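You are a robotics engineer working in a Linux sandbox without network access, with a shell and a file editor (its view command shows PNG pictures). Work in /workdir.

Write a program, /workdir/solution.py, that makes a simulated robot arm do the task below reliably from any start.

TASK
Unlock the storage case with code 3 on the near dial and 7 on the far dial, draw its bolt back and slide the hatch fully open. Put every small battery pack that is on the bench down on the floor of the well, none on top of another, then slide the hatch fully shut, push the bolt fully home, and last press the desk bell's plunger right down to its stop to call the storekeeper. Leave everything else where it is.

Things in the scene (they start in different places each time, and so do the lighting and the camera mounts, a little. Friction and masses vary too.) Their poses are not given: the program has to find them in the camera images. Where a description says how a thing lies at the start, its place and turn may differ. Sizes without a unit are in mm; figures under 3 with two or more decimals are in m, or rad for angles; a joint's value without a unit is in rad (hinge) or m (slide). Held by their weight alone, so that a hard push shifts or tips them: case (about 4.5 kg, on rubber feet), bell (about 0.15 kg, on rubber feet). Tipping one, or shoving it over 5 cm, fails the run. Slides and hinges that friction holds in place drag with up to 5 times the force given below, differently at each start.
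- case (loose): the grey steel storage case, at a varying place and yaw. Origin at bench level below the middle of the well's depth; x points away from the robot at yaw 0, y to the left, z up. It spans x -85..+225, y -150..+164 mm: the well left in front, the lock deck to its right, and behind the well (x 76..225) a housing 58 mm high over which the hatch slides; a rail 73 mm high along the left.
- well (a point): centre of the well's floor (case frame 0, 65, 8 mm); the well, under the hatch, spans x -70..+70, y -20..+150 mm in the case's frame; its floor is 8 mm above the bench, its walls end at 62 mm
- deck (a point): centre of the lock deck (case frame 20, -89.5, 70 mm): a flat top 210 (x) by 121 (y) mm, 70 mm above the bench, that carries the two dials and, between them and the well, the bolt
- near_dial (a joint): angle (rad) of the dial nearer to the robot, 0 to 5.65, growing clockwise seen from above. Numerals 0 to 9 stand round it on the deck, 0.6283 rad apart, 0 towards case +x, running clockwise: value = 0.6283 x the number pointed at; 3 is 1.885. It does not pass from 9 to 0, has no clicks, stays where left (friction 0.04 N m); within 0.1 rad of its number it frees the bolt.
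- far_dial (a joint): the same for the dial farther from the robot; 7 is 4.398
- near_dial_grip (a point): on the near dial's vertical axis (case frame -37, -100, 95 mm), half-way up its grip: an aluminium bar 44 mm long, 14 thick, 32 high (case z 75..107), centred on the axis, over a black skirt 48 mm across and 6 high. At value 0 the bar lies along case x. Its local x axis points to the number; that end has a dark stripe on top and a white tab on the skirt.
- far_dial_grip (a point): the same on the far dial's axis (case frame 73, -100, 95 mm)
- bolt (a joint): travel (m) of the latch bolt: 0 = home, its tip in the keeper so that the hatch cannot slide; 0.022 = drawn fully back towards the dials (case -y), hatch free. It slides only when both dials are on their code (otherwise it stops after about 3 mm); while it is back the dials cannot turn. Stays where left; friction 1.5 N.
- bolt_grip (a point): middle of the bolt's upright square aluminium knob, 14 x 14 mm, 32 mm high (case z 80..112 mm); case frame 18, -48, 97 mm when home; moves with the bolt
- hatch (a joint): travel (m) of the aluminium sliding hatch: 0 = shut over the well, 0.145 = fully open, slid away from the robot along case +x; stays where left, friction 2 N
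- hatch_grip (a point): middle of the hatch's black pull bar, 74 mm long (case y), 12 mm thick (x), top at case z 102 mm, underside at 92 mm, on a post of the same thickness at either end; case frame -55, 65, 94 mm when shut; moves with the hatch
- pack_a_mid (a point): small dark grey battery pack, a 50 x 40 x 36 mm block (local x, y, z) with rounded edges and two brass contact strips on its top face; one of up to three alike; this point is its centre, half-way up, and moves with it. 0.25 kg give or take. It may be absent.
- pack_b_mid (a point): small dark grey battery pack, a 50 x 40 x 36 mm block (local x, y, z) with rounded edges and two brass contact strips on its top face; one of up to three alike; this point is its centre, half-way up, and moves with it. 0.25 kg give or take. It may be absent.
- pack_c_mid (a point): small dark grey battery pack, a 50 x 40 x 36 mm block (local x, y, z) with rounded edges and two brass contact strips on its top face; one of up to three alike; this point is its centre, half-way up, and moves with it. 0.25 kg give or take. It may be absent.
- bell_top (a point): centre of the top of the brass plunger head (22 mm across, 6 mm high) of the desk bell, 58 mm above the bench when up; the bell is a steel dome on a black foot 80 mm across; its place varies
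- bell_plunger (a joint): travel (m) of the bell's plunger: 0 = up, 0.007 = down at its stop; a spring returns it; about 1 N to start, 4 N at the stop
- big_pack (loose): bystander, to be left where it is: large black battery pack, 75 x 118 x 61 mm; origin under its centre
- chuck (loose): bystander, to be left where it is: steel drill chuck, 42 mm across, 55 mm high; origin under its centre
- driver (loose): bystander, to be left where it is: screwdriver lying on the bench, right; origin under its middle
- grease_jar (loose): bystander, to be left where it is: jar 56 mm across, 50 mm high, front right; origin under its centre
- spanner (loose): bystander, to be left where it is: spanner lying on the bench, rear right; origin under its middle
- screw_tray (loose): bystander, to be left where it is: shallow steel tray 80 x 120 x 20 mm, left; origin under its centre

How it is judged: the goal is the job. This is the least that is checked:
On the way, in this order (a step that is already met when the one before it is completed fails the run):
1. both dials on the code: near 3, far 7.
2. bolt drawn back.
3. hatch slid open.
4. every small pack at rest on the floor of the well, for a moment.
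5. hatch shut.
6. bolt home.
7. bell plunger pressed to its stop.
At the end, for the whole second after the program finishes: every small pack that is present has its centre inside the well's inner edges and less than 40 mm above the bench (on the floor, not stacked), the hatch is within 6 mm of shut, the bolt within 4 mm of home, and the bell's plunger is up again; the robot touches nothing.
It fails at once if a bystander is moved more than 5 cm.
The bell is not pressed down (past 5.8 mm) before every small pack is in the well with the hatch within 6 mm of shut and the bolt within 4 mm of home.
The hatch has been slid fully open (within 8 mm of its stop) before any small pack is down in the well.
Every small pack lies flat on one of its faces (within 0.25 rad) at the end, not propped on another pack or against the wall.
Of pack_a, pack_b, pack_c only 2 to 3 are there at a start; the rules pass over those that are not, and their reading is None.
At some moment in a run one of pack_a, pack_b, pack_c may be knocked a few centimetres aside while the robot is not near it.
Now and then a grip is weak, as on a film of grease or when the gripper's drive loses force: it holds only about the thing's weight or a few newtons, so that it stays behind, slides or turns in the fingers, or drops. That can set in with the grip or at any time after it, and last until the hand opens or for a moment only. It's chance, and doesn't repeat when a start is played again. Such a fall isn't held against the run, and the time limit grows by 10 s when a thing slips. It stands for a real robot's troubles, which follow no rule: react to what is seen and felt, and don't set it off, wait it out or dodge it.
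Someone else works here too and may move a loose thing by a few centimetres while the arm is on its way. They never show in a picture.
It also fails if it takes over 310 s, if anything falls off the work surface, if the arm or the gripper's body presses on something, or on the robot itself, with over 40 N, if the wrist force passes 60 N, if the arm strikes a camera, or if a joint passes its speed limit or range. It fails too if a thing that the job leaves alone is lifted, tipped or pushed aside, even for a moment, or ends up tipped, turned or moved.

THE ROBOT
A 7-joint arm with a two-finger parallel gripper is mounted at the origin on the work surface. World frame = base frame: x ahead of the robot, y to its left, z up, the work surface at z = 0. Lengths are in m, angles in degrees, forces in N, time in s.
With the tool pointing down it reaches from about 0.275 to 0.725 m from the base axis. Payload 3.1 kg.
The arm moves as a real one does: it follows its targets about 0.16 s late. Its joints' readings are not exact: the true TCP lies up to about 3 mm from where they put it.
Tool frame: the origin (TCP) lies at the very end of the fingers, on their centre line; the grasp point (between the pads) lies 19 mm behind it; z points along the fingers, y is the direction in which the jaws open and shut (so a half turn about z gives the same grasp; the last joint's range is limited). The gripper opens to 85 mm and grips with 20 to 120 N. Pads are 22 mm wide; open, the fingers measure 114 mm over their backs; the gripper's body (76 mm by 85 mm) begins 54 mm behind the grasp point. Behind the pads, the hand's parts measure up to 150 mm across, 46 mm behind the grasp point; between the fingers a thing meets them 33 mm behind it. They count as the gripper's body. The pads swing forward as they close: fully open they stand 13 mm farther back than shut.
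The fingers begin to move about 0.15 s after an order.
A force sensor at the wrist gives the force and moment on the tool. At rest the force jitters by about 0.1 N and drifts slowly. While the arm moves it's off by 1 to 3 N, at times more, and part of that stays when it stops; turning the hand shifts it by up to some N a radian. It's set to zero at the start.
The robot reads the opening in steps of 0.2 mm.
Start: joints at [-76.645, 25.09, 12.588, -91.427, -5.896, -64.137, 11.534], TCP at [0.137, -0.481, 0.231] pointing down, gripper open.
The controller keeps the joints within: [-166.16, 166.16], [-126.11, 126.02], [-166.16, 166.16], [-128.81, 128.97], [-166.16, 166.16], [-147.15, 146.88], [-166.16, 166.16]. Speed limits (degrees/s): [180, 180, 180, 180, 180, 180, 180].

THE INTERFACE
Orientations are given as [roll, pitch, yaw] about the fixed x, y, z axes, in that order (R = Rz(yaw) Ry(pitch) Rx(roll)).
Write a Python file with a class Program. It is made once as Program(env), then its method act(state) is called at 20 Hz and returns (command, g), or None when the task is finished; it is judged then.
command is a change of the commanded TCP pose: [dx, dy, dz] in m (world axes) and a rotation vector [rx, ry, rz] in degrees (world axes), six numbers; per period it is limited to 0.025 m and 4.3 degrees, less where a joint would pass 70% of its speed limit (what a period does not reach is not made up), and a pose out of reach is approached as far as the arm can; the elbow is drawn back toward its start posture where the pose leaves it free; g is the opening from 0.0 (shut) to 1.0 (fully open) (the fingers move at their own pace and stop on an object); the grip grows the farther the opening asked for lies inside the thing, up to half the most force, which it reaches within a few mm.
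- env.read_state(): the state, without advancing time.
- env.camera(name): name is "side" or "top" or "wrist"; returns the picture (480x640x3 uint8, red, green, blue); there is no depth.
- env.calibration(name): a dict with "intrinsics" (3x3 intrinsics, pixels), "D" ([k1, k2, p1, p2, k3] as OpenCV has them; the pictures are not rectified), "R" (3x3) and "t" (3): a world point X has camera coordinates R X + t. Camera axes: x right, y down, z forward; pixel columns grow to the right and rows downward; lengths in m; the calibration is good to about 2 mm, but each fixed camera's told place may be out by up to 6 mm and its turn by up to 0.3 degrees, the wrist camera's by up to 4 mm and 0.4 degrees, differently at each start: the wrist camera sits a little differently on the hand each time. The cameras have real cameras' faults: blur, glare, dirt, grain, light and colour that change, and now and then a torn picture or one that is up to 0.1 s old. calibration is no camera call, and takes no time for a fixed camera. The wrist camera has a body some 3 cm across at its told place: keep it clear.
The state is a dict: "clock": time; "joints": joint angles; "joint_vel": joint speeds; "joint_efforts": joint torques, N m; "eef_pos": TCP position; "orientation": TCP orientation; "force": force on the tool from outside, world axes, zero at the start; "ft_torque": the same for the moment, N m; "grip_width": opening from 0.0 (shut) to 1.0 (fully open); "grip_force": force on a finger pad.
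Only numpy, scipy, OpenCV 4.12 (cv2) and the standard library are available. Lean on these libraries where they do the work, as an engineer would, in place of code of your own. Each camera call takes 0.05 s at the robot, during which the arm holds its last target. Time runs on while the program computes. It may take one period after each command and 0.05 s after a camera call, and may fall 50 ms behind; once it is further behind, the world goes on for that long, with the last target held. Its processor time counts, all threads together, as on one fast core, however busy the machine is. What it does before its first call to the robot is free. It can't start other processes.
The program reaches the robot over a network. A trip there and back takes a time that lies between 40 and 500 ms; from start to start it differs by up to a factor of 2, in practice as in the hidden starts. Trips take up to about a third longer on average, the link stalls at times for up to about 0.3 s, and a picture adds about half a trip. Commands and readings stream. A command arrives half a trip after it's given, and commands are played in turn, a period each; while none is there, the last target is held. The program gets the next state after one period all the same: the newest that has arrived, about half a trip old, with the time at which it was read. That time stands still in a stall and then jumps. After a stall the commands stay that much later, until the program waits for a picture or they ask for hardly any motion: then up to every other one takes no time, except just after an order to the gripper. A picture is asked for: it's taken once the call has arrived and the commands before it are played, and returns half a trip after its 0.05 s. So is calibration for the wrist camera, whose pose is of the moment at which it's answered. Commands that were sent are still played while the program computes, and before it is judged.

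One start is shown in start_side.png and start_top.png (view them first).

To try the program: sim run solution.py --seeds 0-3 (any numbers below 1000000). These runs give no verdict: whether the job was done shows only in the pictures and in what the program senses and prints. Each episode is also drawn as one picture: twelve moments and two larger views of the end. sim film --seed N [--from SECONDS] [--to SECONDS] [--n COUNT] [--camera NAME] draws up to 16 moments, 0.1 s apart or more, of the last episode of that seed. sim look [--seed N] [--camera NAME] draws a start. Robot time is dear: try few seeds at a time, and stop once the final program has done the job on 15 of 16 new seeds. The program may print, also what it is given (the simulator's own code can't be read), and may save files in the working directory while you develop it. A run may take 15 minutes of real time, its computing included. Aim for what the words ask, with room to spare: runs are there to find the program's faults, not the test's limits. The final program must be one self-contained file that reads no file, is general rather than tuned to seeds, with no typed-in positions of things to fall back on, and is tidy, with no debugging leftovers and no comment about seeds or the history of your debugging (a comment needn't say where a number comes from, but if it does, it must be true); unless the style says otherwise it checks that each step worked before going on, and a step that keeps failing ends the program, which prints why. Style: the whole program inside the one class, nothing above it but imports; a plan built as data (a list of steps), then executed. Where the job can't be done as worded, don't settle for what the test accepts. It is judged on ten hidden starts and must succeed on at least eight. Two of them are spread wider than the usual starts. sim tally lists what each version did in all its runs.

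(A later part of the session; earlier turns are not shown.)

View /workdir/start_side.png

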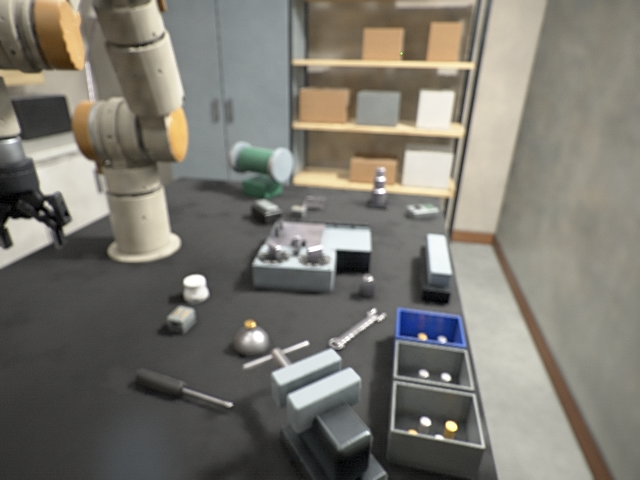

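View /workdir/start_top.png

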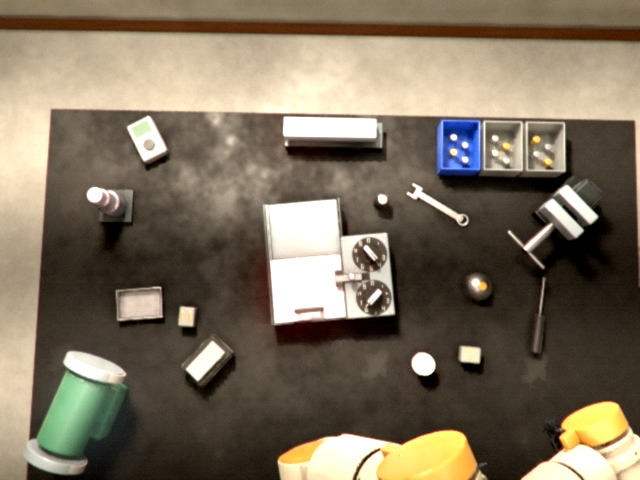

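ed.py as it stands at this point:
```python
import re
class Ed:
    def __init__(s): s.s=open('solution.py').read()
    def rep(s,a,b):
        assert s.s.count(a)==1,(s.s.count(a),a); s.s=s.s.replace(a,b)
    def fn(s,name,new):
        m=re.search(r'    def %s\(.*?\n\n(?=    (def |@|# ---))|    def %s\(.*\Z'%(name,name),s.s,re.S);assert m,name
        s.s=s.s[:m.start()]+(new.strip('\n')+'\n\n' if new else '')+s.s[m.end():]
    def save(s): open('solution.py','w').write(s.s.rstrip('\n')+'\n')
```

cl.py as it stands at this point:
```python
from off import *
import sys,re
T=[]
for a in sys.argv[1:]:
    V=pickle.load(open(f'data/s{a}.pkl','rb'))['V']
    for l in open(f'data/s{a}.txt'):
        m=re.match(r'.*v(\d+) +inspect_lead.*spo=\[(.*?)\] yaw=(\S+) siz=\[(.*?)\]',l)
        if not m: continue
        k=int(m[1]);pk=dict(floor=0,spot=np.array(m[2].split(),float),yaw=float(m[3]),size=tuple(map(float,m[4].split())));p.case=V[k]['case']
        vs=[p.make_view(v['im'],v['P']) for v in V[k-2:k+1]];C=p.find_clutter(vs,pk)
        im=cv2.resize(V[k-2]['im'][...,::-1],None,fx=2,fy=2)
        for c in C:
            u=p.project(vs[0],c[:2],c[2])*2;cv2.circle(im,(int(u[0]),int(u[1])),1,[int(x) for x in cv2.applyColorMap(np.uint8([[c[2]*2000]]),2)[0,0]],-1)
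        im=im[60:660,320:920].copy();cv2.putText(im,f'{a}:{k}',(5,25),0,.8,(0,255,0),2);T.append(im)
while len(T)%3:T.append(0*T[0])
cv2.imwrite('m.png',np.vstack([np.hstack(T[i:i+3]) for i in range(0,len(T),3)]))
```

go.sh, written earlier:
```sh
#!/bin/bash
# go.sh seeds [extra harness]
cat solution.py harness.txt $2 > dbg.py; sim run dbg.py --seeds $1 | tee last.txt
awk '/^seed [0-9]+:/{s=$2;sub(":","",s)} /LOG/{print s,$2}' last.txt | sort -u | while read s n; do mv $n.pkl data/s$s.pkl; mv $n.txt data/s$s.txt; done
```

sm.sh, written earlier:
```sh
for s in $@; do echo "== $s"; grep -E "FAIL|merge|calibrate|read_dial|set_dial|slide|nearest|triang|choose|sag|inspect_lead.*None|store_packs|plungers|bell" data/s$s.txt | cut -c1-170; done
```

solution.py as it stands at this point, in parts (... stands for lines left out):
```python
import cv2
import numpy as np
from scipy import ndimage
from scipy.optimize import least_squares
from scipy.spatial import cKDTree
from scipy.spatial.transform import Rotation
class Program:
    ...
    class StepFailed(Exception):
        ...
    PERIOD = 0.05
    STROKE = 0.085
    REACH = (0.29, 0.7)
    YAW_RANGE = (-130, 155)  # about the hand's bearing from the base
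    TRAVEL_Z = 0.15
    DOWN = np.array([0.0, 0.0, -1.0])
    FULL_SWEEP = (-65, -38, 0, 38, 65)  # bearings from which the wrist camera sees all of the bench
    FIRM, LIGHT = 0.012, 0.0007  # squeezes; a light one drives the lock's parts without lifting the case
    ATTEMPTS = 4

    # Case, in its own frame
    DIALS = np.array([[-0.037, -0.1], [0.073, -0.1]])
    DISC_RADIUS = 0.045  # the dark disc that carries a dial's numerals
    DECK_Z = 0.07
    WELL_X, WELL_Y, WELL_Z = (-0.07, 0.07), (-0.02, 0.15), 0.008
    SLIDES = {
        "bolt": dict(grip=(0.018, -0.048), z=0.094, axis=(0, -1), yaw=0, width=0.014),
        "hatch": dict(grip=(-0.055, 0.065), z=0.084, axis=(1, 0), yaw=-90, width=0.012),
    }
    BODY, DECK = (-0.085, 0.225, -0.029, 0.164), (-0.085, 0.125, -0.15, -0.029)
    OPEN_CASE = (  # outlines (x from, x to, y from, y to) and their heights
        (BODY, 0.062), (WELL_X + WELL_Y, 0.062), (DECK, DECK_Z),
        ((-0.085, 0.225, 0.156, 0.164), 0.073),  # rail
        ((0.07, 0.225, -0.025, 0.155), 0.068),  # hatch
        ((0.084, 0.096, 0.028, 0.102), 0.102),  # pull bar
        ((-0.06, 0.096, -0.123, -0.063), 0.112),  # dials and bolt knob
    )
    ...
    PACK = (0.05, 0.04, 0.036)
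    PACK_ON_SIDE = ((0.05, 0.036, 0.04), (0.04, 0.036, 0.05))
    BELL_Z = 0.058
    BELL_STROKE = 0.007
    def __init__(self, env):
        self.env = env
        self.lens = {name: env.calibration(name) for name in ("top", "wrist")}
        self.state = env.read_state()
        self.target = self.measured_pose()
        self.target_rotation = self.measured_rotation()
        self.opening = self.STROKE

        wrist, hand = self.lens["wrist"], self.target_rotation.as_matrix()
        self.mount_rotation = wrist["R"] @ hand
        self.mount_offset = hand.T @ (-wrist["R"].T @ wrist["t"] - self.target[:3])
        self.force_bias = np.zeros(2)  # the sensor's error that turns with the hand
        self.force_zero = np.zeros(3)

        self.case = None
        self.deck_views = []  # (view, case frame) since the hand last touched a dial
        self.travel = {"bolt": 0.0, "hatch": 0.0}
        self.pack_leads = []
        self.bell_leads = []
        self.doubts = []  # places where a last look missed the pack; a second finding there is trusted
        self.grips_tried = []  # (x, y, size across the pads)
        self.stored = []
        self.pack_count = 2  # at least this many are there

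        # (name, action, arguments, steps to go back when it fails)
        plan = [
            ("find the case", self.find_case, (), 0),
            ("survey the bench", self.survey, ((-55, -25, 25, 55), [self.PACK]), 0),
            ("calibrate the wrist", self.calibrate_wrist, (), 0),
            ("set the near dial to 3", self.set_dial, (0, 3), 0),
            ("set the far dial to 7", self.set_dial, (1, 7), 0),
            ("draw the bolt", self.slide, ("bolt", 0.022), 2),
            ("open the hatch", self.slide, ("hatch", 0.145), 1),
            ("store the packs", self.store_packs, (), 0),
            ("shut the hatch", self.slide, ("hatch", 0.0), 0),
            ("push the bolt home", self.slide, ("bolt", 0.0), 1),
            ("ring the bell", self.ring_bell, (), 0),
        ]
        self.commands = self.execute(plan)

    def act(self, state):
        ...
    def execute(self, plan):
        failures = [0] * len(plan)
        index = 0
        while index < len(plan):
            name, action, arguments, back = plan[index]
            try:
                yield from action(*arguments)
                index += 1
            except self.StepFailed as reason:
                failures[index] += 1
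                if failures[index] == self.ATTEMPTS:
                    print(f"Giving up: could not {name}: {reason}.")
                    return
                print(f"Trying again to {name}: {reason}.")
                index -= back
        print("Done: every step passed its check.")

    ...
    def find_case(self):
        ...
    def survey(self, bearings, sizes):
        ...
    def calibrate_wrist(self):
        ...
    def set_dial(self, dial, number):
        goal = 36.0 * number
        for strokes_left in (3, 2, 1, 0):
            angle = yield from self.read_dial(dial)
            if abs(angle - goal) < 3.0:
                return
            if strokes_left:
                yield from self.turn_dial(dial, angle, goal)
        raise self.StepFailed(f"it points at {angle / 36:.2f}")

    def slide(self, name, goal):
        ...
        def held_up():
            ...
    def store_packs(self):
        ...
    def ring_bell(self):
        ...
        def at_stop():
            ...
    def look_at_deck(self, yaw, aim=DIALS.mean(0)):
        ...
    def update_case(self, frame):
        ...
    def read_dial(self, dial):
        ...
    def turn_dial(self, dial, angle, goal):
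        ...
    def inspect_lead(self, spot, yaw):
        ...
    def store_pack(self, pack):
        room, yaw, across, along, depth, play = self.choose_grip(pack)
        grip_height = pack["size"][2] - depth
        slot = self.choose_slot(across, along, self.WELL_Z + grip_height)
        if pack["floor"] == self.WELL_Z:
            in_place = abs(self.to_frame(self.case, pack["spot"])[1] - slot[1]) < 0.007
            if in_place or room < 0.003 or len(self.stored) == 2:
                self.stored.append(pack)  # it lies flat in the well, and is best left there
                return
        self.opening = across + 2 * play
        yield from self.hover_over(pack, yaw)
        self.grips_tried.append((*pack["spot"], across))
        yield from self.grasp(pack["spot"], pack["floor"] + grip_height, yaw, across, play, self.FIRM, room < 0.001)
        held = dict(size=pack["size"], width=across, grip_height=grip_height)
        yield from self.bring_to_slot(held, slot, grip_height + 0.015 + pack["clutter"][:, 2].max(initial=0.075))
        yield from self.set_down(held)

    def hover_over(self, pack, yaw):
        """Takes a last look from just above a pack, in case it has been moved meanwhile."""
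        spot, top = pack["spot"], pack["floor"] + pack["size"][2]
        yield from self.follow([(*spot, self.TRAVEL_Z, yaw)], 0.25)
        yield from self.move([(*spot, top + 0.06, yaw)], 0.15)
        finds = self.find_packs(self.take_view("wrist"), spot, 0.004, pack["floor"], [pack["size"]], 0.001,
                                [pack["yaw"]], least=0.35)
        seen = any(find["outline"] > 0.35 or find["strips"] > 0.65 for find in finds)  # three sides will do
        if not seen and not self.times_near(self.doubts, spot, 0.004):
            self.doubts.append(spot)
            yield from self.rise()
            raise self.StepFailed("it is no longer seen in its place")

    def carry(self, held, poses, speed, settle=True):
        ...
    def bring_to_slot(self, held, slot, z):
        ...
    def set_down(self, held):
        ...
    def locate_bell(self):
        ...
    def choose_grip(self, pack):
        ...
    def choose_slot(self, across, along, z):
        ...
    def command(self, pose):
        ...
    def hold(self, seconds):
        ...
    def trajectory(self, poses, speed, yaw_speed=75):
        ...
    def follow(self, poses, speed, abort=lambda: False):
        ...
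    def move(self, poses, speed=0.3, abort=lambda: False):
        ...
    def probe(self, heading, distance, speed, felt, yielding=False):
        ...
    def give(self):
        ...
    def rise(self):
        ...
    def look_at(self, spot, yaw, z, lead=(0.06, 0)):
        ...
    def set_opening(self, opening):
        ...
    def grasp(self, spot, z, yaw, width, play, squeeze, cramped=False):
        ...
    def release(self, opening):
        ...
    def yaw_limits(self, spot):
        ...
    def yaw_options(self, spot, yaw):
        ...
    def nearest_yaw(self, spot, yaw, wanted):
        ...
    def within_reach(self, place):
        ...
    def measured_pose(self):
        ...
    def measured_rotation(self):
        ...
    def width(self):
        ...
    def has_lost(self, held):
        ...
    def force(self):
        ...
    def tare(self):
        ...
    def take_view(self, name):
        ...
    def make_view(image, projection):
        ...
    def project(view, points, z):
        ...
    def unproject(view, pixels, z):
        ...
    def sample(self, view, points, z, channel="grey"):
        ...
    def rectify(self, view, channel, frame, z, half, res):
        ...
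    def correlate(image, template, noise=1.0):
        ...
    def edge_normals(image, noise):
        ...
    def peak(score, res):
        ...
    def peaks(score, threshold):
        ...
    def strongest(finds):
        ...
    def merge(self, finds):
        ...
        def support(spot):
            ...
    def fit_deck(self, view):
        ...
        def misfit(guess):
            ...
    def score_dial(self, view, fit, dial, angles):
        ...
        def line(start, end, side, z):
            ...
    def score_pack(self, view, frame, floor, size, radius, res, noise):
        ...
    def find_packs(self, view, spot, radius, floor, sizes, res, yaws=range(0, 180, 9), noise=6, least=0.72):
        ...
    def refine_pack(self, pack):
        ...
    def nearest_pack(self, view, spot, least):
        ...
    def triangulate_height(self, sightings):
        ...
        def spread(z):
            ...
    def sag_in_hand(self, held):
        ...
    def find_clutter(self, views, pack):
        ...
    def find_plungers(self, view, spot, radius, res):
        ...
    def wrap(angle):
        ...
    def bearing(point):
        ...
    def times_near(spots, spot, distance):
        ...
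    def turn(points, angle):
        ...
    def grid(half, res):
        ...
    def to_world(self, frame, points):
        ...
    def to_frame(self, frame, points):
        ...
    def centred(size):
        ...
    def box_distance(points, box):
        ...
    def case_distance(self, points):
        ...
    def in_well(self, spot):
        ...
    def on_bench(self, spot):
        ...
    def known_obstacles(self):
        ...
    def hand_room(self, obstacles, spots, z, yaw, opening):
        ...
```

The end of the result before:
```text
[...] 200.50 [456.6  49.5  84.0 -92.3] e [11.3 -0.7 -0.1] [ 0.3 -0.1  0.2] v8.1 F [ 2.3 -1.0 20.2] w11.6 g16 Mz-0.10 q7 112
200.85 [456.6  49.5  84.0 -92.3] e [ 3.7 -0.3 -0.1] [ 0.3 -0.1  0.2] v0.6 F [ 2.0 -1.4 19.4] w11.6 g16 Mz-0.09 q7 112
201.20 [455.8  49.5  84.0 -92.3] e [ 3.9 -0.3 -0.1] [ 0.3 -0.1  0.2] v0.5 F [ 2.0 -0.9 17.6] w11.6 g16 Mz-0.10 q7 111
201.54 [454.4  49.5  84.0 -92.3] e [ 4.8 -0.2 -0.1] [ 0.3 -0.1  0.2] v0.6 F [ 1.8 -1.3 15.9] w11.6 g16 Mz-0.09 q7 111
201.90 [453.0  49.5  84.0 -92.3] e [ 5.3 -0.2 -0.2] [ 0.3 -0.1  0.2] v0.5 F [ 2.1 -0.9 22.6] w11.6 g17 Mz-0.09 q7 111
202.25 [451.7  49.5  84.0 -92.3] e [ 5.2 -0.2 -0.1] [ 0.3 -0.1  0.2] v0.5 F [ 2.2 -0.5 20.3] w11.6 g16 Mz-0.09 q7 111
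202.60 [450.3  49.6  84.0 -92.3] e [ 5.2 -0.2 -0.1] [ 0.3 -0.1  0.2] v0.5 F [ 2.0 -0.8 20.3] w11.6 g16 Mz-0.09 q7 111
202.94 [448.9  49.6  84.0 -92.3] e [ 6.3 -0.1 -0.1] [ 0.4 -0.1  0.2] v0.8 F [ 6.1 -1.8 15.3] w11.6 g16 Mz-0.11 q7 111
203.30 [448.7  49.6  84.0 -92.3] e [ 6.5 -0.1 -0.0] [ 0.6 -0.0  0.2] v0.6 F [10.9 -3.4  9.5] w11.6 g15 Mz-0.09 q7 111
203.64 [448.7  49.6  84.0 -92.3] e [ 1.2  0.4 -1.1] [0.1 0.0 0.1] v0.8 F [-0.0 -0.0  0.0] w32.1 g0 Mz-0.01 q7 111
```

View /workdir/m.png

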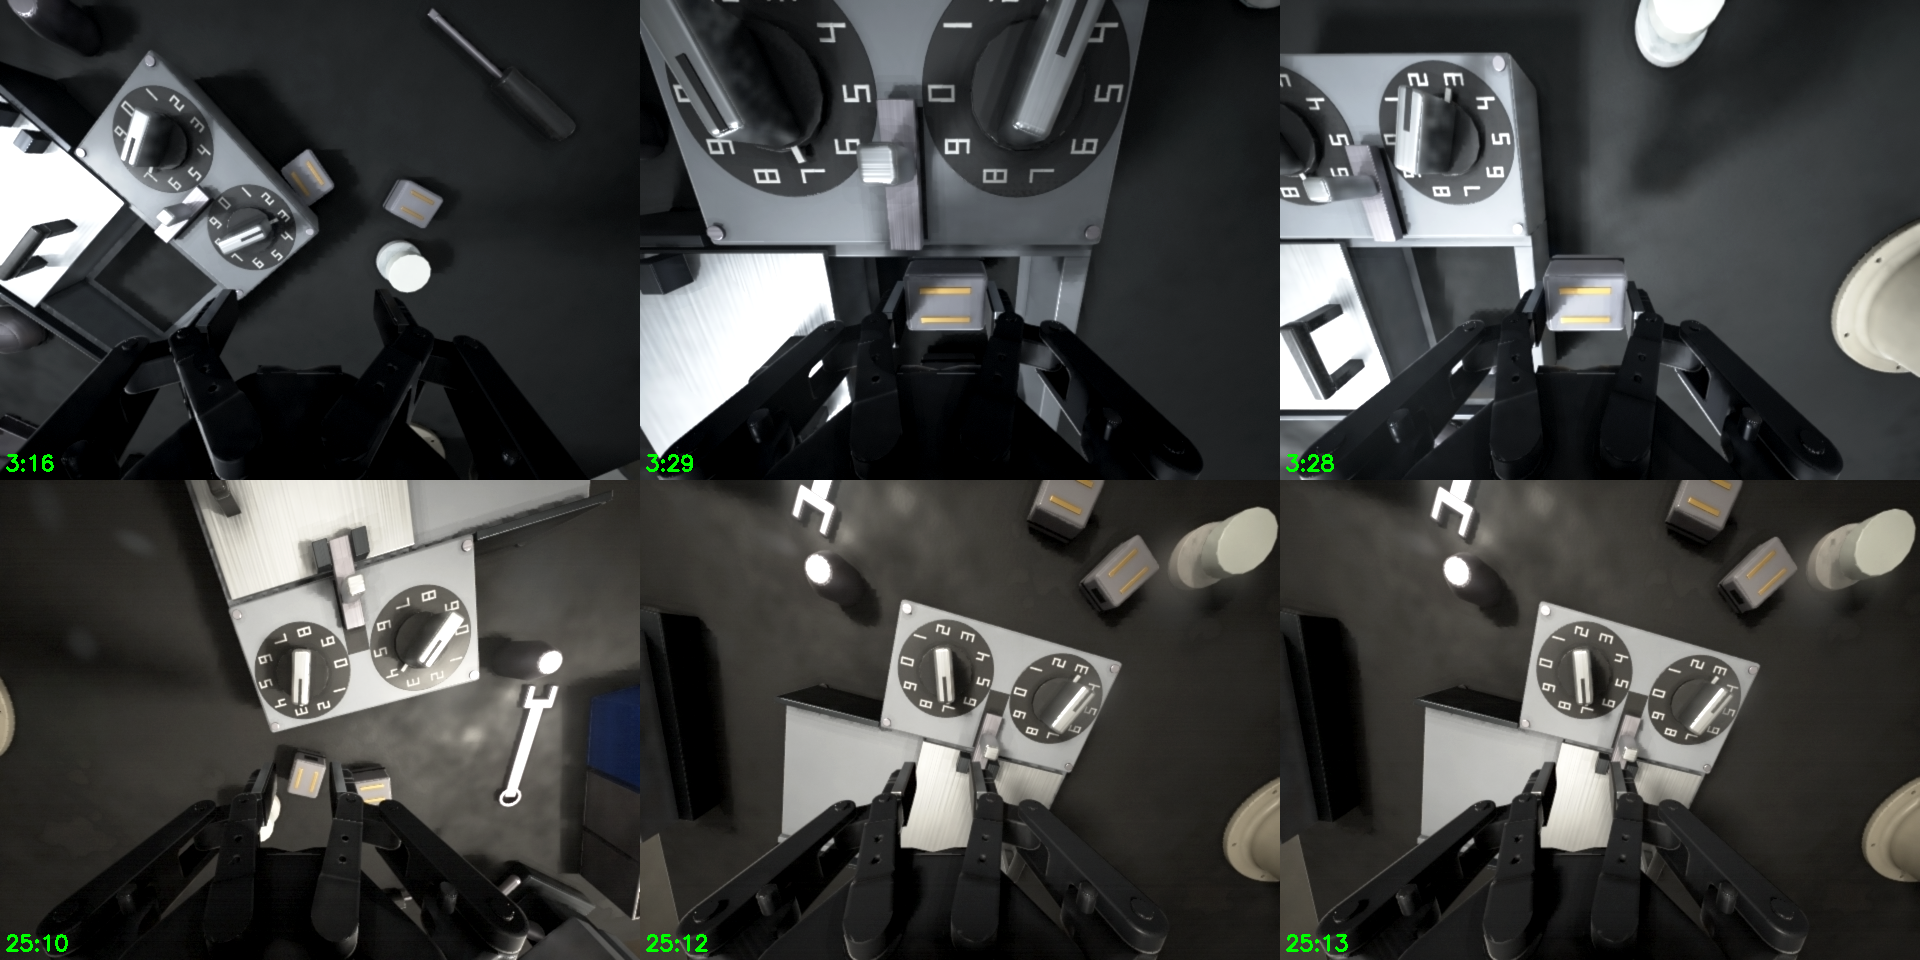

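```bash
cd /workdir; python3 - <<'E'
from ed import Ed
e=Ed()
e.rep("0.012, 0.0007  #","0.012, 0.0002  #")
e.fn('read_dial','''
    def read_dial(self, dial, expected):
        """Adds views until one direction stands out, first from the side where the tab is expected."""
        angles = np.arange(-18, 342, 0.5)
        sides = [expected, expected + 180, expected + 90, expected - 90]
        while True:
            if self.deck_views:
                score = sum(self.score_dial(view, fit, dial, angles) for view, fit in self.deck_views)
                angle = angles[score.argmax()]
                rival = score[np.abs(self.wrap(angles - angle)) > 25].max()
                if score.max() > max(1.7 * rival, 0.4):
                    return angle
            if not sides:
                self.deck_views = []
                raise self.StepFailed("its pointer cannot be made out")
            yaw = np.copysign(75, self.target[3] - self.case[2])
            aim = self.DIALS[dial] + self.turn((0.02, 0), -sides.pop(0)) - self.turn((0.02, 0), yaw)
            yield from self.look_at_deck(self.case[2] + yaw, aim)
''')
e.rep("self.read_dial(dial)","self.read_dial(dial, goal)")
e.save()
E
cat > lock.txt <<'E'
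    def execute(s,plan): return Base.execute(s,[q for q in plan if q[0].split()[0] not in ('survey','store','ring')])
E
sed -i "s/s.state\['grip_force'\]>30/s.width()<.016 or s.left/" weak.txt; cat lock.txt weak.txt > lw.txt
./go.sh 24,25 lock.txt; ./go.sh 3 lw.txt;  bash sm.sh 24 25 3
```

```text
seed 24: ran (98.17 s, 0.28 s of it while the program computed)
  peaks (forces smoothed over 0.04 s; joint_speed as a share of its limit): {'wrist_N': 28.79, 'joint_speed': 0.46}; upsets: ['pack_b knocked at 25.7 s']
  printed:
    Done: every step passed its check.
    LOG data/r_737601
seed 25: ran (94.26 s, 0.28 s of it while the program computed)
  peaks (forces smoothed over 0.04 s; joint_speed as a share of its limit): {'wrist_N': 15.66, 'joint_speed': 0.48}
  printed:
    Done: every step passed its check.
    LOG data/r_023121
seed 24 drawn, picture: /workdir/pics/film_20_24.png
seed 25 drawn, picture: /workdir/pics/film_20_25.png
2 run
seed 3: ran (128.87 s, 0.23 s of it while the program computed)
  peaks (forces smoothed over 0.04 s; joint_speed as a share of its limit): {'wrist_N': 22.05, 'joint_speed': 0.48}; upsets: ['pack_a was moved 25 mm at 1.6 s', 'pack_c knocked at 31.2 s']
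  printed:
    Trying again to open the hatch: its stop was not felt; it stands at 87 mm.
    Done: every step passed its check.
    LOG data/r_242747
seed 3 drawn, picture: /workdir/pics/film_21_3.png
1 run
== 24
  11.7 v3  calibrate_wrist[] -> None F4.5 w84.9 [[ 0.0771  0.0102 -0.1443] [-0.8095 -1.7174]]
  11.7 v3  read_dial[0 108] -> 206 F0.0 w84.9 
  23.7 v4  read_dial[0 108] -> 108.5 F2.7 w36.1 
  23.7 v4  set_dial[0 3] -> None F28.6 w36.1 
  23.7 v4  read_dial[1 252] -> 76 F0.0 w36.1 
  37.2 v5  read_dial[1 252] -> 252 F3.3 w36.1 
  37.2 v5  set_dial[1 7] -> None F19.0 w36.1 
  50.3 v6  slide[bolt 0.022] -> None F14.9 w34.0 {bol=0.02209 hat=0}
  67.6 v7  slide[hatch 0.145] -> None F19.0 w32.1 {bol=0.02209 hat=0.1459}
  83.3 v8  slide[hatch 0] -> None F13.5 w32.1 {bol=0.02209 hat=0.0009373}
  96.7 v9  slide[bolt 0] -> None F11.5 w34.0 {bol=-0.0002779 hat=0.0009373}
== 25
  11.3 v3  calibrate_wrist[] -> None F2.6 w84.9 [[ 0.0817  0.0098 -0.1422] [ 0.1705 -0.4642]]
  11.3 v3  read_dial[0 108] -> 229 F0.0 w84.9 
  23.1 v4  read_dial[0 108] -> 107.5 F2.9 w36.1 
  23.1 v4  set_dial[0 3] -> None F12.4 w36.1 
  23.1 v4  read_dial[1 252] -> 135 F0.0 w36.1 
  34.8 v5  read_dial[1 252] -> 252 F2.8 w36.1 
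  34.8 v5  set_dial[1 7] -> None F16.6 w36.1 
  47.6 v6  slide[bolt 0.022] -> None F12.2 w34.0 {bol=0.02221 hat=0}
  64.2 v7  slide[hatch 0.145] -> None F15.7 w32.1 {bol=0.02221 hat=0.1458}
  79.9 v8  slide[hatch 0] -> None F13.0 w32.1 {bol=0.02221 hat=0.0009982}
  92.8 v9  slide[bolt 0] -> None F13.6 w34.0 {bol=-0.000325 hat=0.0009982}
== 3
  11.5 v3  calibrate_wrist[] -> None F4.2 w84.9 [[ 0.0802  0.0071 -0.1409] [-0.5778  1.1359]]
  11.5 v3  read_dial[0 108] -> 269.5 F0.0 w84.9 
  18.2 v3  TAMPER dial
  24.1 v4  read_dial[0 108] -> 125.5 F2.3 w36.1 
  32.9 v5  read_dial[0 108] -> 107.5 F2.2 w36.1 
  32.9 v5  set_dial[0 3] -> None F13.7 w36.1 
  32.9 v5  read_dial[1 252] -> 146 F0.0 w36.1 
  45.0 v6  read_dial[1 252] -> 251.5 F2.8 w36.1 
  45.0 v6  set_dial[1 7] -> None F16.8 w36.1 
  57.5 v7  slide[bolt 0.022] -> None F12.9 w34.0 {bol=0.02194 hat=0}
  69.3 v8  TAMPER hatch
  72.3 v8  FAIL slide its stop was not felt; it stands at 87 mm
  82.5 v9  slide[bolt 0.022] -> None F22.1 w34.0 {bol=0.02219 hat=0.08651}
  98.2 v10 slide[hatch 0.145] -> None F17.9 w32.1 {bol=0.02219 hat=0.1458}
 113.9 v11 slide[hatch 0] -> None F15.9 w32.1 {bol=0.02219 hat=0.0007382}
 127.4 v12 slide[bolt 0] -> None F11.6 w34.0 {bol=-0.0004233 hat=0.0007382}
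```

```bash
cd /workdir; python3 - <<'E'
from ed import Ed
e=Ed()
e.rep("                index -= back\n","                if failures[index] > 1:\n                    index -= back\n")
e.rep("steps to go back when it fails)","steps to go back when it fails repeatedly)")
e.rep('''                return
        self.opening = across + 2 * play
''','''                return
        if pack["floor"] == 0 and room < -0.003 and (yield from self.pull_clear(pack, room)):
            raise self.StepFailed("it was hemmed in and had to be pulled clear")
        self.opening = across + 2 * play
''')
e.rep('''    def hover_over(self''','''    def pull_clear(self, pack, square_room):
        """Draws a pack into the open by a skew or off-centre grip, if one has more room; True if so."""
        obstacles = np.vstack([pack["clutter"], self.known_obstacles()])
        z, play, grips = pack["size"][2] - 0.016, 0.005, []
        for turn in range(0, 180, 15):
            yaw = self.nearest_yaw(pack["spot"], pack["yaw"] + turn, self.target[3])
            width = np.abs(self.turn((0, 1), turn)) @ pack["size"][:2]
            for spot in pack["spot"] + self.turn([(-0.007, 0), (0, 0), (0.007, 0)], yaw):
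                grips.append((self.hand_room(obstacles, spot, z, yaw, width + 2 * play), yaw, width, *spot))
        room, yaw, width, *spot = max(grips)
        if room < square_room + 0.004:
            return False
        distances = cKDTree(obstacles[:, :2])
        pull = max((self.turn((0.035, 0), angle) for angle in range(0, 360, 15)),
                   key=lambda step: distances.query(pack["spot"] + [step / 2, step])[0].sum())
        yield from self.reach_down(spot, z, yaw, width + 2 * play, room < 0.001)
        yield from self.close_on(width, width - pack["size"][1] + self.FIRM)
        yield from self.move([(*spot, z + 0.003, yaw), (*(spot + pull), z + 0.003, yaw)], 0.04)
        yield from self.release(width + 2 * play)
        return True

    def hover_over(self''')
e.fn('grasp','''
    def reach_down(self, spot, z, yaw, opening, cramped):
        self.opening = opening
        descent, speed = (0.06, 0.007) if cramped else (0.04, 0.03)
        yield from self.follow([(*spot, self.target[2], yaw)], 0.25)
        yield from self.move([(*spot, z + descent, yaw)], 0.12)
        yield from self.tare()
        if (yield from self.probe(self.DOWN, descent, speed, lambda: self.force()[2] > 6)):
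            yield from self.rise()
            raise self.StepFailed("the fingers met something on the way down")
        yield from self.tare()

    def close_on(self, width, squeeze):
        for opening in np.arange(width + 0.008, width, -0.0015):
            self.opening = opening
            yield self.command(self.target)
        yield from self.set_opening(width - squeeze)

    def grasp(self, spot, z, yaw, width, play, squeeze, cramped=False):
        """Comes down over a thing with `play` on either side of it and grips it."""
        yield from self.reach_down(spot, z, yaw, width + 2 * play, cramped)
        yield from self.close_on(width, squeeze)
        found = self.width()
        if abs(found - width) > 0.006:
            yield from self.release(width + 2 * play)
            raise self.StepFailed(f"the fingers closed to {1000 * found:.0f} mm, not {1000 * width:.0f} mm")
''')
e.save()
h=open('harness.txt').read().replace("hover_over set_down","pull_clear hover_over set_down");open('harness.txt','w').write(h)
E
cat > stage.txt <<'E'
    def execute(s,plan): return Base.execute(s,plan[:3]+[('stage',s.stage,(),0)])
    def stage(s):
        spot=s.pack_leads[0];pk=yield from s.inspect_lead(spot,1.3*s.bearing(spot))
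        room,yaw,ac,al,d,pl=s.choose_grip(pk)
        yield from s.grasp(pk['spot'],.013,yaw,ac,pl,s.FIRM)
        a=s.to_world(s.case,(.04,-.245));y2=s.case[2]-35
        yield from s.move([(*pk['spot'],.1,yaw),(*a,.1,y2),(*a,.0155,y2)],.1)
        yield from s.release(ac+.01)
        s.opening=0;b,c=s.to_world(s.case,[(.04,-.245),(.04,-.187)])
        yield from s.reach_down(b,.02,s.case[2]-90,.078,False);yield from s.close_on(.064,.004)
        yield from s.move([(*b,.022,s.case[2]-90),(*c,.022,s.case[2]-90)],.04);yield from s.release(.075)
        for i in range(2):
            pk=yield from s.inspect_lead(s.target[:2].copy(),-30);room=s.choose_grip(pk)[0]
            if room<-.003: yield from s.pull_clear(pk,room)
E
./go.sh 27 stage.txt; tail -16 data/s27.txt | cut -c1-200; python3 cl.py 27
```

View /workdir/m.png

```text
seed 27: ran (72.53 s, 2.55 s of it while the program computed)
  peaks (forces smoothed over 0.04 s; joint_speed as a share of its limit): {'wrist_N': 24.8, 'joint_speed': 0.49}; upsets: ['pack_a was moved 32 mm at 14.4 s']
  printed:
    Done: every step passed its check.
    LOG data/r_385300
seed 27 drawn, picture: /workdir/pics/film_22_27.png
1 run
  27.6 v13    triangulate_height -> 0.036
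  27.6 v13 inspect_lead[[ 0.5521 -0.2738] -34.29] -> {spo=[ 0.5255 -0.252 ] yaw=48 siz=[0.05 0.04 0.036] flo=0 sco=2.102 out=0.9793 str=0.9615} F4.3 w84.9 
  27.6 v13    choose_grip -> [0.03754 -42 0.05 0.04 0.023 0.007]
  32.6 v13 probe[[ 0.  0. -1.] 0.04 0.03 ] -> False F0.7 w63.9 [  0.5256  -0.252    0.0131 -42.0025]
  33.7 v13 grasp[[ 0.5255 -0.252 ] 0.013 -42 0.05 0.007 0.012] -> None F12.7 w48.6 
  44.2 v13 probe[[ 0.  0. -1.] 0.04 0.03 ] -> False F0.8 w78.1 [  0.6075  -0.2372   0.0199 -93.0778]
  51.6 v14    nearest_pack -> {spo=[ 0.6103 -0.1804] yaw=51 siz=[0.05 0.04 0.036] flo=0.004 sco=2.111 out=0.9724 str=0.969}
  55.0 v16    triangulate_height -> 0.036
  55.0 v16 inspect_lead[[ 0.6105 -0.1793] -30] -> {spo=[ 0.6102 -0.1803] yaw=51 siz=[0.05 0.04 0.036] flo=0 sco=2.111 out=0.9724 str=0.969} F2.2 w84.9 
  55.0 v16    choose_grip -> [-0.007639 -129 0.04 0.05 0.023 0.007]
  60.4 v16 probe[[ 0.  0. -1.] 0.04 0.03 ] -> False F0.8 w69.6 [  0.6091  -0.1872   0.0199 -99.0045]
  65.0 v16 pull_clear[{spo=[ 0.6102 -0.1803] yaw=51 siz=[0.05 0.04 0.036] flo=0 sco=2.111 out=0.9724 str=0.969} -0.007639] -> True F30.6 w69.6 
  67.5 v17    nearest_pack -> {spo=[ 0.6131 -0.2158] yaw=52 siz=[0.05 0.04 0.036] flo=0.004 sco=2.109 out=0.9743 str=0.9672}
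  70.9 v19    triangulate_height -> 0.036
  70.9 v19 inspect_lead[[ 0.6091 -0.2222] -30] -> {spo=[ 0.6131 -0.2156] yaw=52 siz=[0.05 0.04 0.036] flo=0 sco=2.109 out=0.9743 str=0.9672} F1.9 w84.9 
  70.9 v19    choose_grip -> [0.01676 -128 0.04 0.05 0.023 0.007]
```

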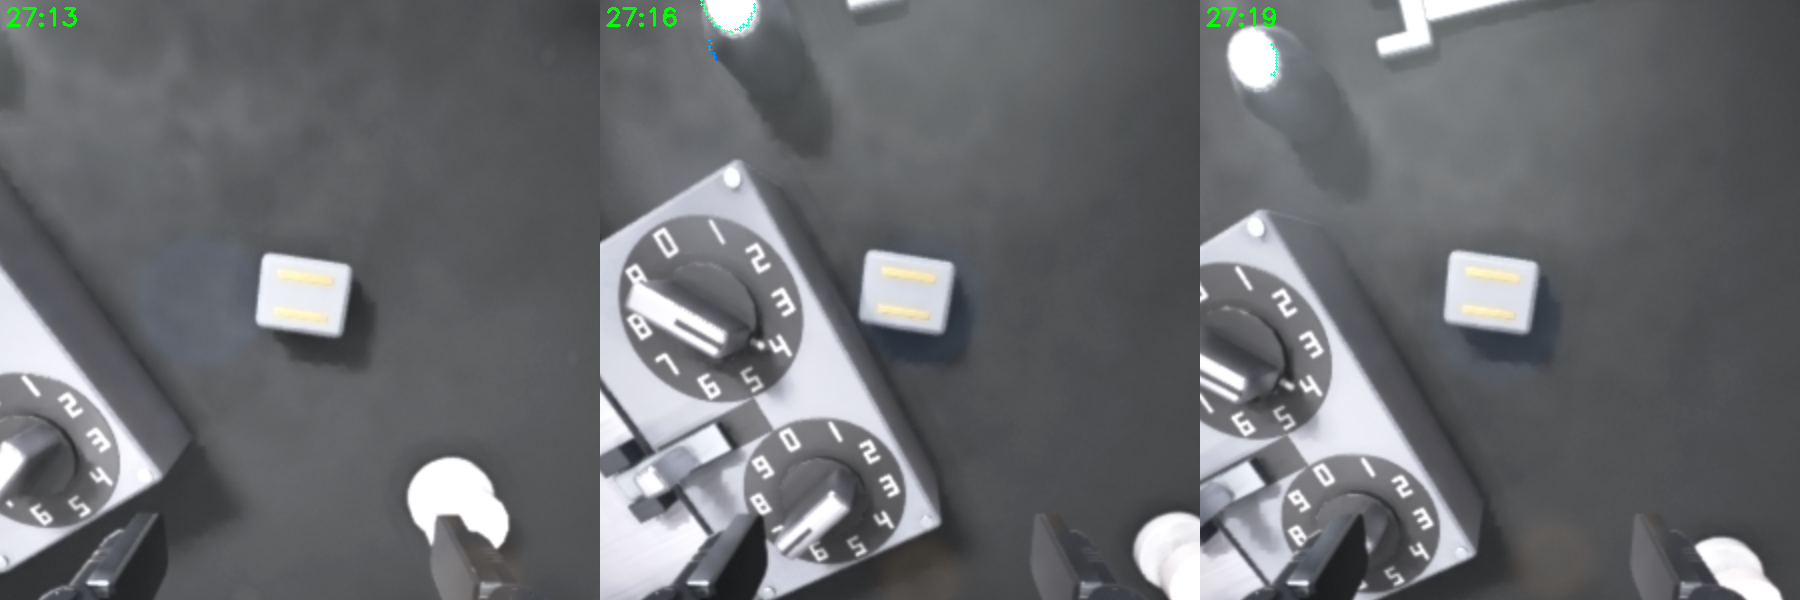

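```bash
cd /workdir; awk 'length>120' solution.py; for f in $(grep -oP '^    def \K\w+' solution.py); do [ $(grep -c "\b$f\b" solution.py) -lt 2 ] && echo unused $f; done; sed -n '/def locate_bell/,/def fit_deck/p' solution.py
```

```bash
cd /workdir; sim run solution.py --seeds 100-103 | tee f1.txt
```

```text
unused __init__
unused act
    def locate_bell(self):
        """Returns the plunger's place once two views agree. They are oblique, to avoid glare."""
        self.opening = self.STROKE
        for spot in self.bell_leads[:3]:
            seen = []
            for ahead, side in ((0.08, 0.16), (0.08, -0.16), (0.17, -0.1), (0.17, 0.1), (0.0, 0.1), (0.0, -0.1)):
                view = yield from self.look_at(spot, self.bearing(spot), 0.24, (ahead, np.sign(spot[1]) * side))
                for plunger in self.find_plungers(view, spot, 0.09, 0.001)[:2]:
                    for other in seen:
                        if np.linalg.norm(plunger["spot"] - other) < 0.006:
                            return (plunger["spot"] + other) / 2
                    seen.append(plunger["spot"])
        yield from self.survey(self.FULL_SWEEP, [])
        raise self.StepFailed("it is not to be seen")

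    def choose_grip(self, pack):
        """Returns (room, yaw, size across the pads, size along them, depth, play).

        A deep grip on the pack's ends with the jaws well open wins unless it is cramped or has failed.
        """
        obstacles = np.vstack([pack["clutter"], self.known_obstacles()])
        length, breadth, height = pack["size"]
        # Near the bench's ends the camera is turned inwards; elsewhere as it will be over the well.
        facing = self.bearing(self.case[:2] - pack["spot"]) if abs(pack["spot"][1]) > 0.4 else self.case[2] - 60
        options = []
        for turn, across, along, bonus in ((90, length, breadth, 0.002), (0, breadth, length, 0)):
            yaw = self.nearest_yaw(pack["spot"], pack["yaw"] + turn, facing)
            bonus -= 0.005 * self.times_near(self.grips_tried, np.append(pack["spot"], across), 0.003)
            for depth, play in ((0.023, 0.007), (0.023, 0.004), (0.016, 0.004)):
                z = pack["floor"] + height - depth
                room = self.hand_room(obstacles, pack["spot"], z, yaw, across + 2 * play)
                merit = min(room, 0.007) + 0.3 * min(room, 0.024) + 0.4 * (depth + play) + bonus
                options.append((merit, room, yaw, across, along, depth, play))
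        return max(options)[1:]

    def choose_slot(self, across, along, z):
        """Returns the (x, y, yaw) of the hand in the case's frame for setting a pack down.

        The packs form a row across the well: first its two ends, then the roomiest place left.
        """
        obstacles = self.known_obstacles()
        obstacles[:, :2] = self.to_frame(self.case, obstacles[:, :2])
        obstacles = obstacles[self.box_distance(obstacles[:, :2], self.WELL_X + self.WELL_Y) < 0.03]
        middle = np.array([0, np.mean(self.WELL_Y)])
        offsets = self.grid(0.06, 0.002)[::3].reshape(-1, 2)
        gap = 0.02 if len(self.stored) == 2 else 0.011 if along < 0.045 else 0.006
        options = []
        for yaw, bonus in ((-90, 0.003), (0, 0)):
            local = self.turn(obstacles[:, :2] - (middle + offsets)[:, None], -yaw)
            pack_room = self.box_distance(local, self.centred((along, across))).min(-1)
            hand_room = self.hand_room(obstacles, middle + offsets, z, yaw, across + 0.01)
            score = (np.minimum(pack_room, gap) + 10 * np.minimum(np.minimum(hand_room, pack_room), 0.004)
                     + 0.05 * np.abs(offsets[:, 1] + 0.001) - 0.3 * np.abs(offsets[:, 0]) + bonus)
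            options.append((score.max(), *(middle + offsets[score.argmax()]), yaw))
        return max(options)[1:]

    # ----------------------------------------------------------------- motion

    def command(self, pose):
        pose = np.array(pose, float)
        rotation = Rotation.from_euler("xyz", (180, 0, pose[3]), degrees=True)
        change = np.r_[pose[:3] - self.target[:3], (rotation * self.target_rotation.inv()).as_rotvec(degrees=True)]
        self.target, self.target_rotation = pose, rotation
        return change, self.opening / self.STROKE

    def hold(self, seconds):
        for _ in range(round(seconds / self.PERIOD)):
            yield self.command(self.target)

    def trajectory(self, poses, speed, yaw_speed=75):
        """One pose per period through the given ones, eased and kept clear of the base."""
        path = [self.target]
        for pose in np.array(poses, float):
            change = pose - path[-1]
            last_joint = change[3] - self.bearing(pose) + self.bearing(path[-1])
            seconds = max(np.linalg.norm(change[:3]) / speed, abs(change[3]) / yaw_speed, abs(last_joint) / 100)
            path += list(np.linspace(path[-1], pose, int(seconds / self.PERIOD) + 2)[1:])
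        path = np.array(path)
        radii = np.linalg.norm(path[:, :2], axis=1, keepdims=True)
        path[:, :2] *= np.maximum(1, min(self.REACH[0], radii[0, 0], radii[-1, 0]) / radii)
        window = np.hanning(9)
        path = np.pad(path, ((2, 3), (0, 0)), "edge")
        return ndimage.convolve1d(path, window / window.sum(), axis=0, mode="nearest")

    def follow(self, poses, speed, abort=lambda: False):
        for pose in self.trajectory(poses, speed):
            if abort():
                return True
            yield self.command(pose)
        return False

    def move(self, poses, speed=0.3, abort=lambda: False):
        """Moves through free space and comes to rest at the last pose; True if aborted."""
        goal = np.array(poses[-1], float)
        for _ in range(3):
            if (yield from self.follow(poses, speed, abort)):
                return True
            sent, before = self.state["clock"], self.state
            while self.state["clock"] < sent + 2.5:
                yield self.command(self.target)
                if self.state["clock"] < before["clock"] + 0.09:
                    continue
                still = np.linalg.norm(self.state["eef_pos"] - before["eef_pos"]) < 0.0006
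                tilt = (self.measured_rotation() * self.target_rotation.inv()).magnitude()
                if still and np.linalg.norm(self.state["eef_pos"] - goal[:3]) < 0.0018 and tilt < 0.008:
                    return abort()
                if still and self.state["clock"] > sent + 1.4:
                    break
                before = self.state
            # The controller's target is not where it was thought to be.
            self.target, self.target_rotation = self.measured_pose(), self.measured_rotation()
            poses = [goal]
        return abort()

    def probe(self, heading, distance, speed, felt, yielding=False):
        """Moves straight on until something is felt, True if so; may yield to forces from the side."""
        path = self.trajectory([self.target + np.append(heading, 0) * distance], speed)
        for step in np.diff(np.pad(path, ((0, 8), (0, 0)), "edge"), axis=0, prepend=[self.target]):
            if felt():
                return True
            if yielding:
                step[:3] += self.give() - (self.give() @ heading) * heading
            yield self.command(self.target + step)
        return False

    def give(self):
        """One period's sideways shift along the force on the hand."""
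        return np.clip(self.force(), -30, 30) * (6e-6, 6e-6, 0)

    def rise(self):
        yield from self.follow([(*self.target[:2], max(self.target[2], 0.135), self.target[3])], 0.12)

    def look_at(self, spot, yaw, z, lead=(0.06, 0)):
        """Returns a wrist view in which the spot lies `lead` (ahead, left) of the fingers."""
        yaw = np.clip(yaw, *self.yaw_limits(spot))
        yield from self.move([(*self.within_reach(spot - self.turn(lead, yaw)), z, yaw)])
        return self.take_view("wrist")

    def set_opening(self, opening):
        self.opening = opening
        ordered = since = self.state["clock"]
        width = self.width()
        while self.state["clock"] < min(max(ordered + 0.6, since + 0.2), ordered + 2.5):
            yield self.command(self.target)
            if abs(self.width() - width) > 0.0005:
                width, since = self.width(), self.state["clock"]

    def reach_down(self, spot, z, yaw, opening, cramped):
        self.opening = opening
        descent, speed = (0.06, 0.007) if cramped else (0.04, 0.03)
        yield from self.follow([(*spot, self.target[2], yaw)], 0.25)
        yield from self.move([(*spot, z + descent, yaw)], 0.12)
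        yield from self.tare()
        if (yield from self.probe(self.DOWN, descent, speed, lambda: self.force()[2] > 6)):
            yield from self.rise()
            raise self.StepFailed("the fingers met something on the way down")
        yield from self.tare()

    def close_on(self, width, squeeze):
        for opening in np.arange(width + 0.008, width, -0.0015):
            self.opening = opening
            yield self.command(self.target)
        yield from self.set_opening(width - squeeze)

    def grasp(self, spot, z, yaw, width, play, squeeze, cramped=False):
        """Comes down over a thing with `play` on either side of it and grips it."""
        yield from self.reach_down(spot, z, yaw, width + 2 * play, cramped)
        yield from self.close_on(width, squeeze)
        found = self.width()
        if abs(found - width) > 0.006:
            yield from self.release(width + 2 * play)
            raise self.StepFailed(f"the fingers closed to {1000 * found:.0f} mm, not {1000 * width:.0f} mm")

    def release(self, opening):
        yield from self.set_opening(max(opening, self.width()))
        yield from self.rise()

    def yaw_limits(self, spot):
        return self.bearing(spot) + np.array(self.YAW_RANGE)

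    def yaw_options(self, spot, yaw):
        """The yaws within the last joint's range that give the same grip."""
        low, high = self.yaw_limits(spot)
        return np.arange(low + (yaw - low) % 180, high, 180)

    def nearest_yaw(self, spot, yaw, wanted):
        return min(self.yaw_options(spot, yaw), key=lambda option: abs(option - wanted))

    def within_reach(self, place):
        radius = np.linalg.norm(place)
        return place * np.clip(radius, *self.REACH) / radius

    # ---------------------------------------------------------------- sensing

    def measured_pose(self):
        position = self.state["eef_pos"]
        middle = self.yaw_limits(position).mean()
        return np.append(position, middle + self.wrap(self.state["orientation"][2] - middle))

    def measured_rotation(self):
        return Rotation.from_euler("xyz", self.state["orientation"], degrees=True)

    def width(self):
        return self.state["grip_width"] * self.STROKE

    def has_lost(self, held):
        return self.width() < held["width"] - 0.007

    def force(self):
        bias = np.append(self.turn(self.force_bias, self.state["orientation"][2]), 0)
        return self.state["force"] - bias - self.force_zero

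    def tare(self):
        readings = []
        for _ in range(3):
            yield self.command(self.target)
            readings.append(self.force())
        self.force_zero = self.force_zero + np.mean(readings, axis=0)

    def take_view(self, name):
        """A picture as brightness and yellowness, with its 3 x 4 projection matrix."""
        lens = self.lens[name]
        image = self.env.camera(name)
        self.state = self.env.read_state()
        rotation, shift = lens["R"], lens["t"]
        if name == "wrist":
            hand = self.measured_rotation().as_matrix()
            rotation = self.mount_rotation @ hand.T
            shift = -rotation @ (self.state["eef_pos"] + hand @ self.mount_offset)
        image = cv2.undistort(image, lens["intrinsics"], lens["D"])
        return self.make_view(image, lens["intrinsics"] @ np.c_[rotation, shift])

    # ----------------------------------------------------------------- vision

    @staticmethod
    def make_view(image, projection):
        red, green, blue = cv2.split(image.astype(np.float32))
        grey = (red + green + blue) / 3
        return dict(grey=grey, yellow=((red + green) / 2 - blue) / (grey + 30), projection=projection)

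    @staticmethod
    def project(view, points, z):
        matrix = view["projection"]
        pixels = points @ matrix[:, :2].T + z * matrix[:, 2] + matrix[:, 3]
        return pixels[..., :2] / pixels[..., 2:]

    @staticmethod
    def unproject(view, pixels, z):
        matrix = view["projection"]
        plane = np.c_[matrix[:, :2], z * matrix[:, 2] + matrix[:, 3]]
        return cv2.perspectiveTransform(pixels[None], np.linalg.inv(plane))[0]

    def sample(self, view, points, z, channel="grey"):
        pixels = self.project(view, points, z).astype(np.float32)
        return cv2.remap(view[channel], pixels, None, cv2.INTER_CUBIC, borderMode=cv2.BORDER_REPLICATE)

    def rectify(self, view, channel, frame, z, half, res):
        """The picture laid out on the plane at height z, at the frame's grid(half, res)."""
        n = round(half / res)
        rows, columns = self.turn(np.eye(2) * res, frame[2])
        corner = frame[:2] - n * (rows + columns)
        plane = np.vstack([np.c_[columns, rows, corner], (0, 0, z), (0, 0, 1)])
        return cv2.warpPerspective(view[channel], view["projection"] @ plane, (2 * n + 1, 2 * n + 1),
                                   flags=cv2.INTER_LINEAR | cv2.WARP_INVERSE_MAP, borderMode=cv2.BORDER_REPLICATE)

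    @staticmethod
    def correlate(image, template, noise=1.0):
        """Normalised correlation about each pixel; contrast below `noise` scores little."""
        template = template.astype(np.float32)
        template = (template - template.mean()) / (template.std() * template.size)
        size = template.shape[::-1]
        variance = cv2.blur(image * image, size) - cv2.blur(image, size) ** 2
        return cv2.filter2D(image, -1, template) / np.sqrt(np.maximum(variance, 0) + noise ** 2)

    @staticmethod
    def edge_normals(image, noise):
        """The gradient's direction as (x, y) images, fading out for steps below `noise`."""
        image = cv2.GaussianBlur(image, (0, 0), 0.7)
        x, y = (cv2.Sobel(image, -1, *order, scale=0.25) for order in ((0, 1), (1, 0)))
        length = np.sqrt(x * x + y * y + noise ** 2)
        return x / length, y / length

    @staticmethod
    def peak(score, res):
        index = np.unravel_index(score.argmax(), score.shape)
        return score[index], (np.array(index) - len(score) // 2) * res

    @staticmethod
    def peaks(score, threshold):
        return np.argwhere((score > threshold) & (score == cv2.dilate(score, np.ones((9, 9)))))

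    @staticmethod
    def strongest(finds):
        """The finds, best first, without those that overlap a better one."""
        kept = []
        for find in sorted(finds, key=lambda find: -find["score"]):
            if all(np.linalg.norm(find["spot"] - other["spot"]) > 0.033 for other in kept):
                kept.append(find)
        return kept

    def merge(self, finds):
        """The places on the bench that the finds point to, the best supported first."""
        def support(spot):
            return sum(find["score"] for find in finds if np.linalg.norm(find["spot"] - spot) < 0.02)

        spots = [find["spot"] for find in self.strongest(finds) if self.on_bench(find["spot"])]
        return sorted(spots, key=support, reverse=True)

    def fit_deck(self, view):
```

```text
seed 100: ran (241.17 s, 4.84 s of it while the program computed)
  peaks (forces smoothed over 0.04 s; joint_speed as a share of its limit): {'wrist_N': 26.13, 'joint_speed': 0.47}; upsets: ['pack_c knocked at 6.8 s']
  printed:
    Looking for the pack again: it slipped out of the fingers.
    Done: every step passed its check.
seed 101: ran (214.43 s, 4.01 s of it while the program computed)
  peaks (forces smoothed over 0.04 s; joint_speed as a share of its limit): {'wrist_N': 22.34, 'joint_speed': 0.46}; upsets: ['pack_b knocked at 25.4 s']
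  printed:
    Done: every step passed its check.
seed 102: ran (220.04 s, 2.69 s of it while the program computed)
  peaks (forces smoothed over 0.04 s; joint_speed as a share of its limit): {'wrist_N': 21.55, 'joint_speed': 0.47}; upsets: ['pack_b knocked at 9.0 s', 'pack_a was moved 26 mm at 14.5 s']
  printed:
    Done: every step passed its check.
seed 103: ran (212.84 s, 4.12 s of it while the program computed)
  peaks (forces smoothed over 0.04 s; joint_speed as a share of its limit): {'wrist_N': 21.36, 'joint_speed': 0.47}; upsets: ['pack_a was moved 18 mm at 15.4 s', 'pack_c knocked at 19.5 s']
  printed:
    Done: every step passed its check.
seed 100 drawn, picture: /workdir/pics/film_26_100.png
seed 101 drawn, picture: /workdir/pics/film_26_101.png
seed 102 drawn, picture: /workdir/pics/film_26_102.png
seed 103 drawn, picture: /workdir/pics/film_26_103.png
4 run
```

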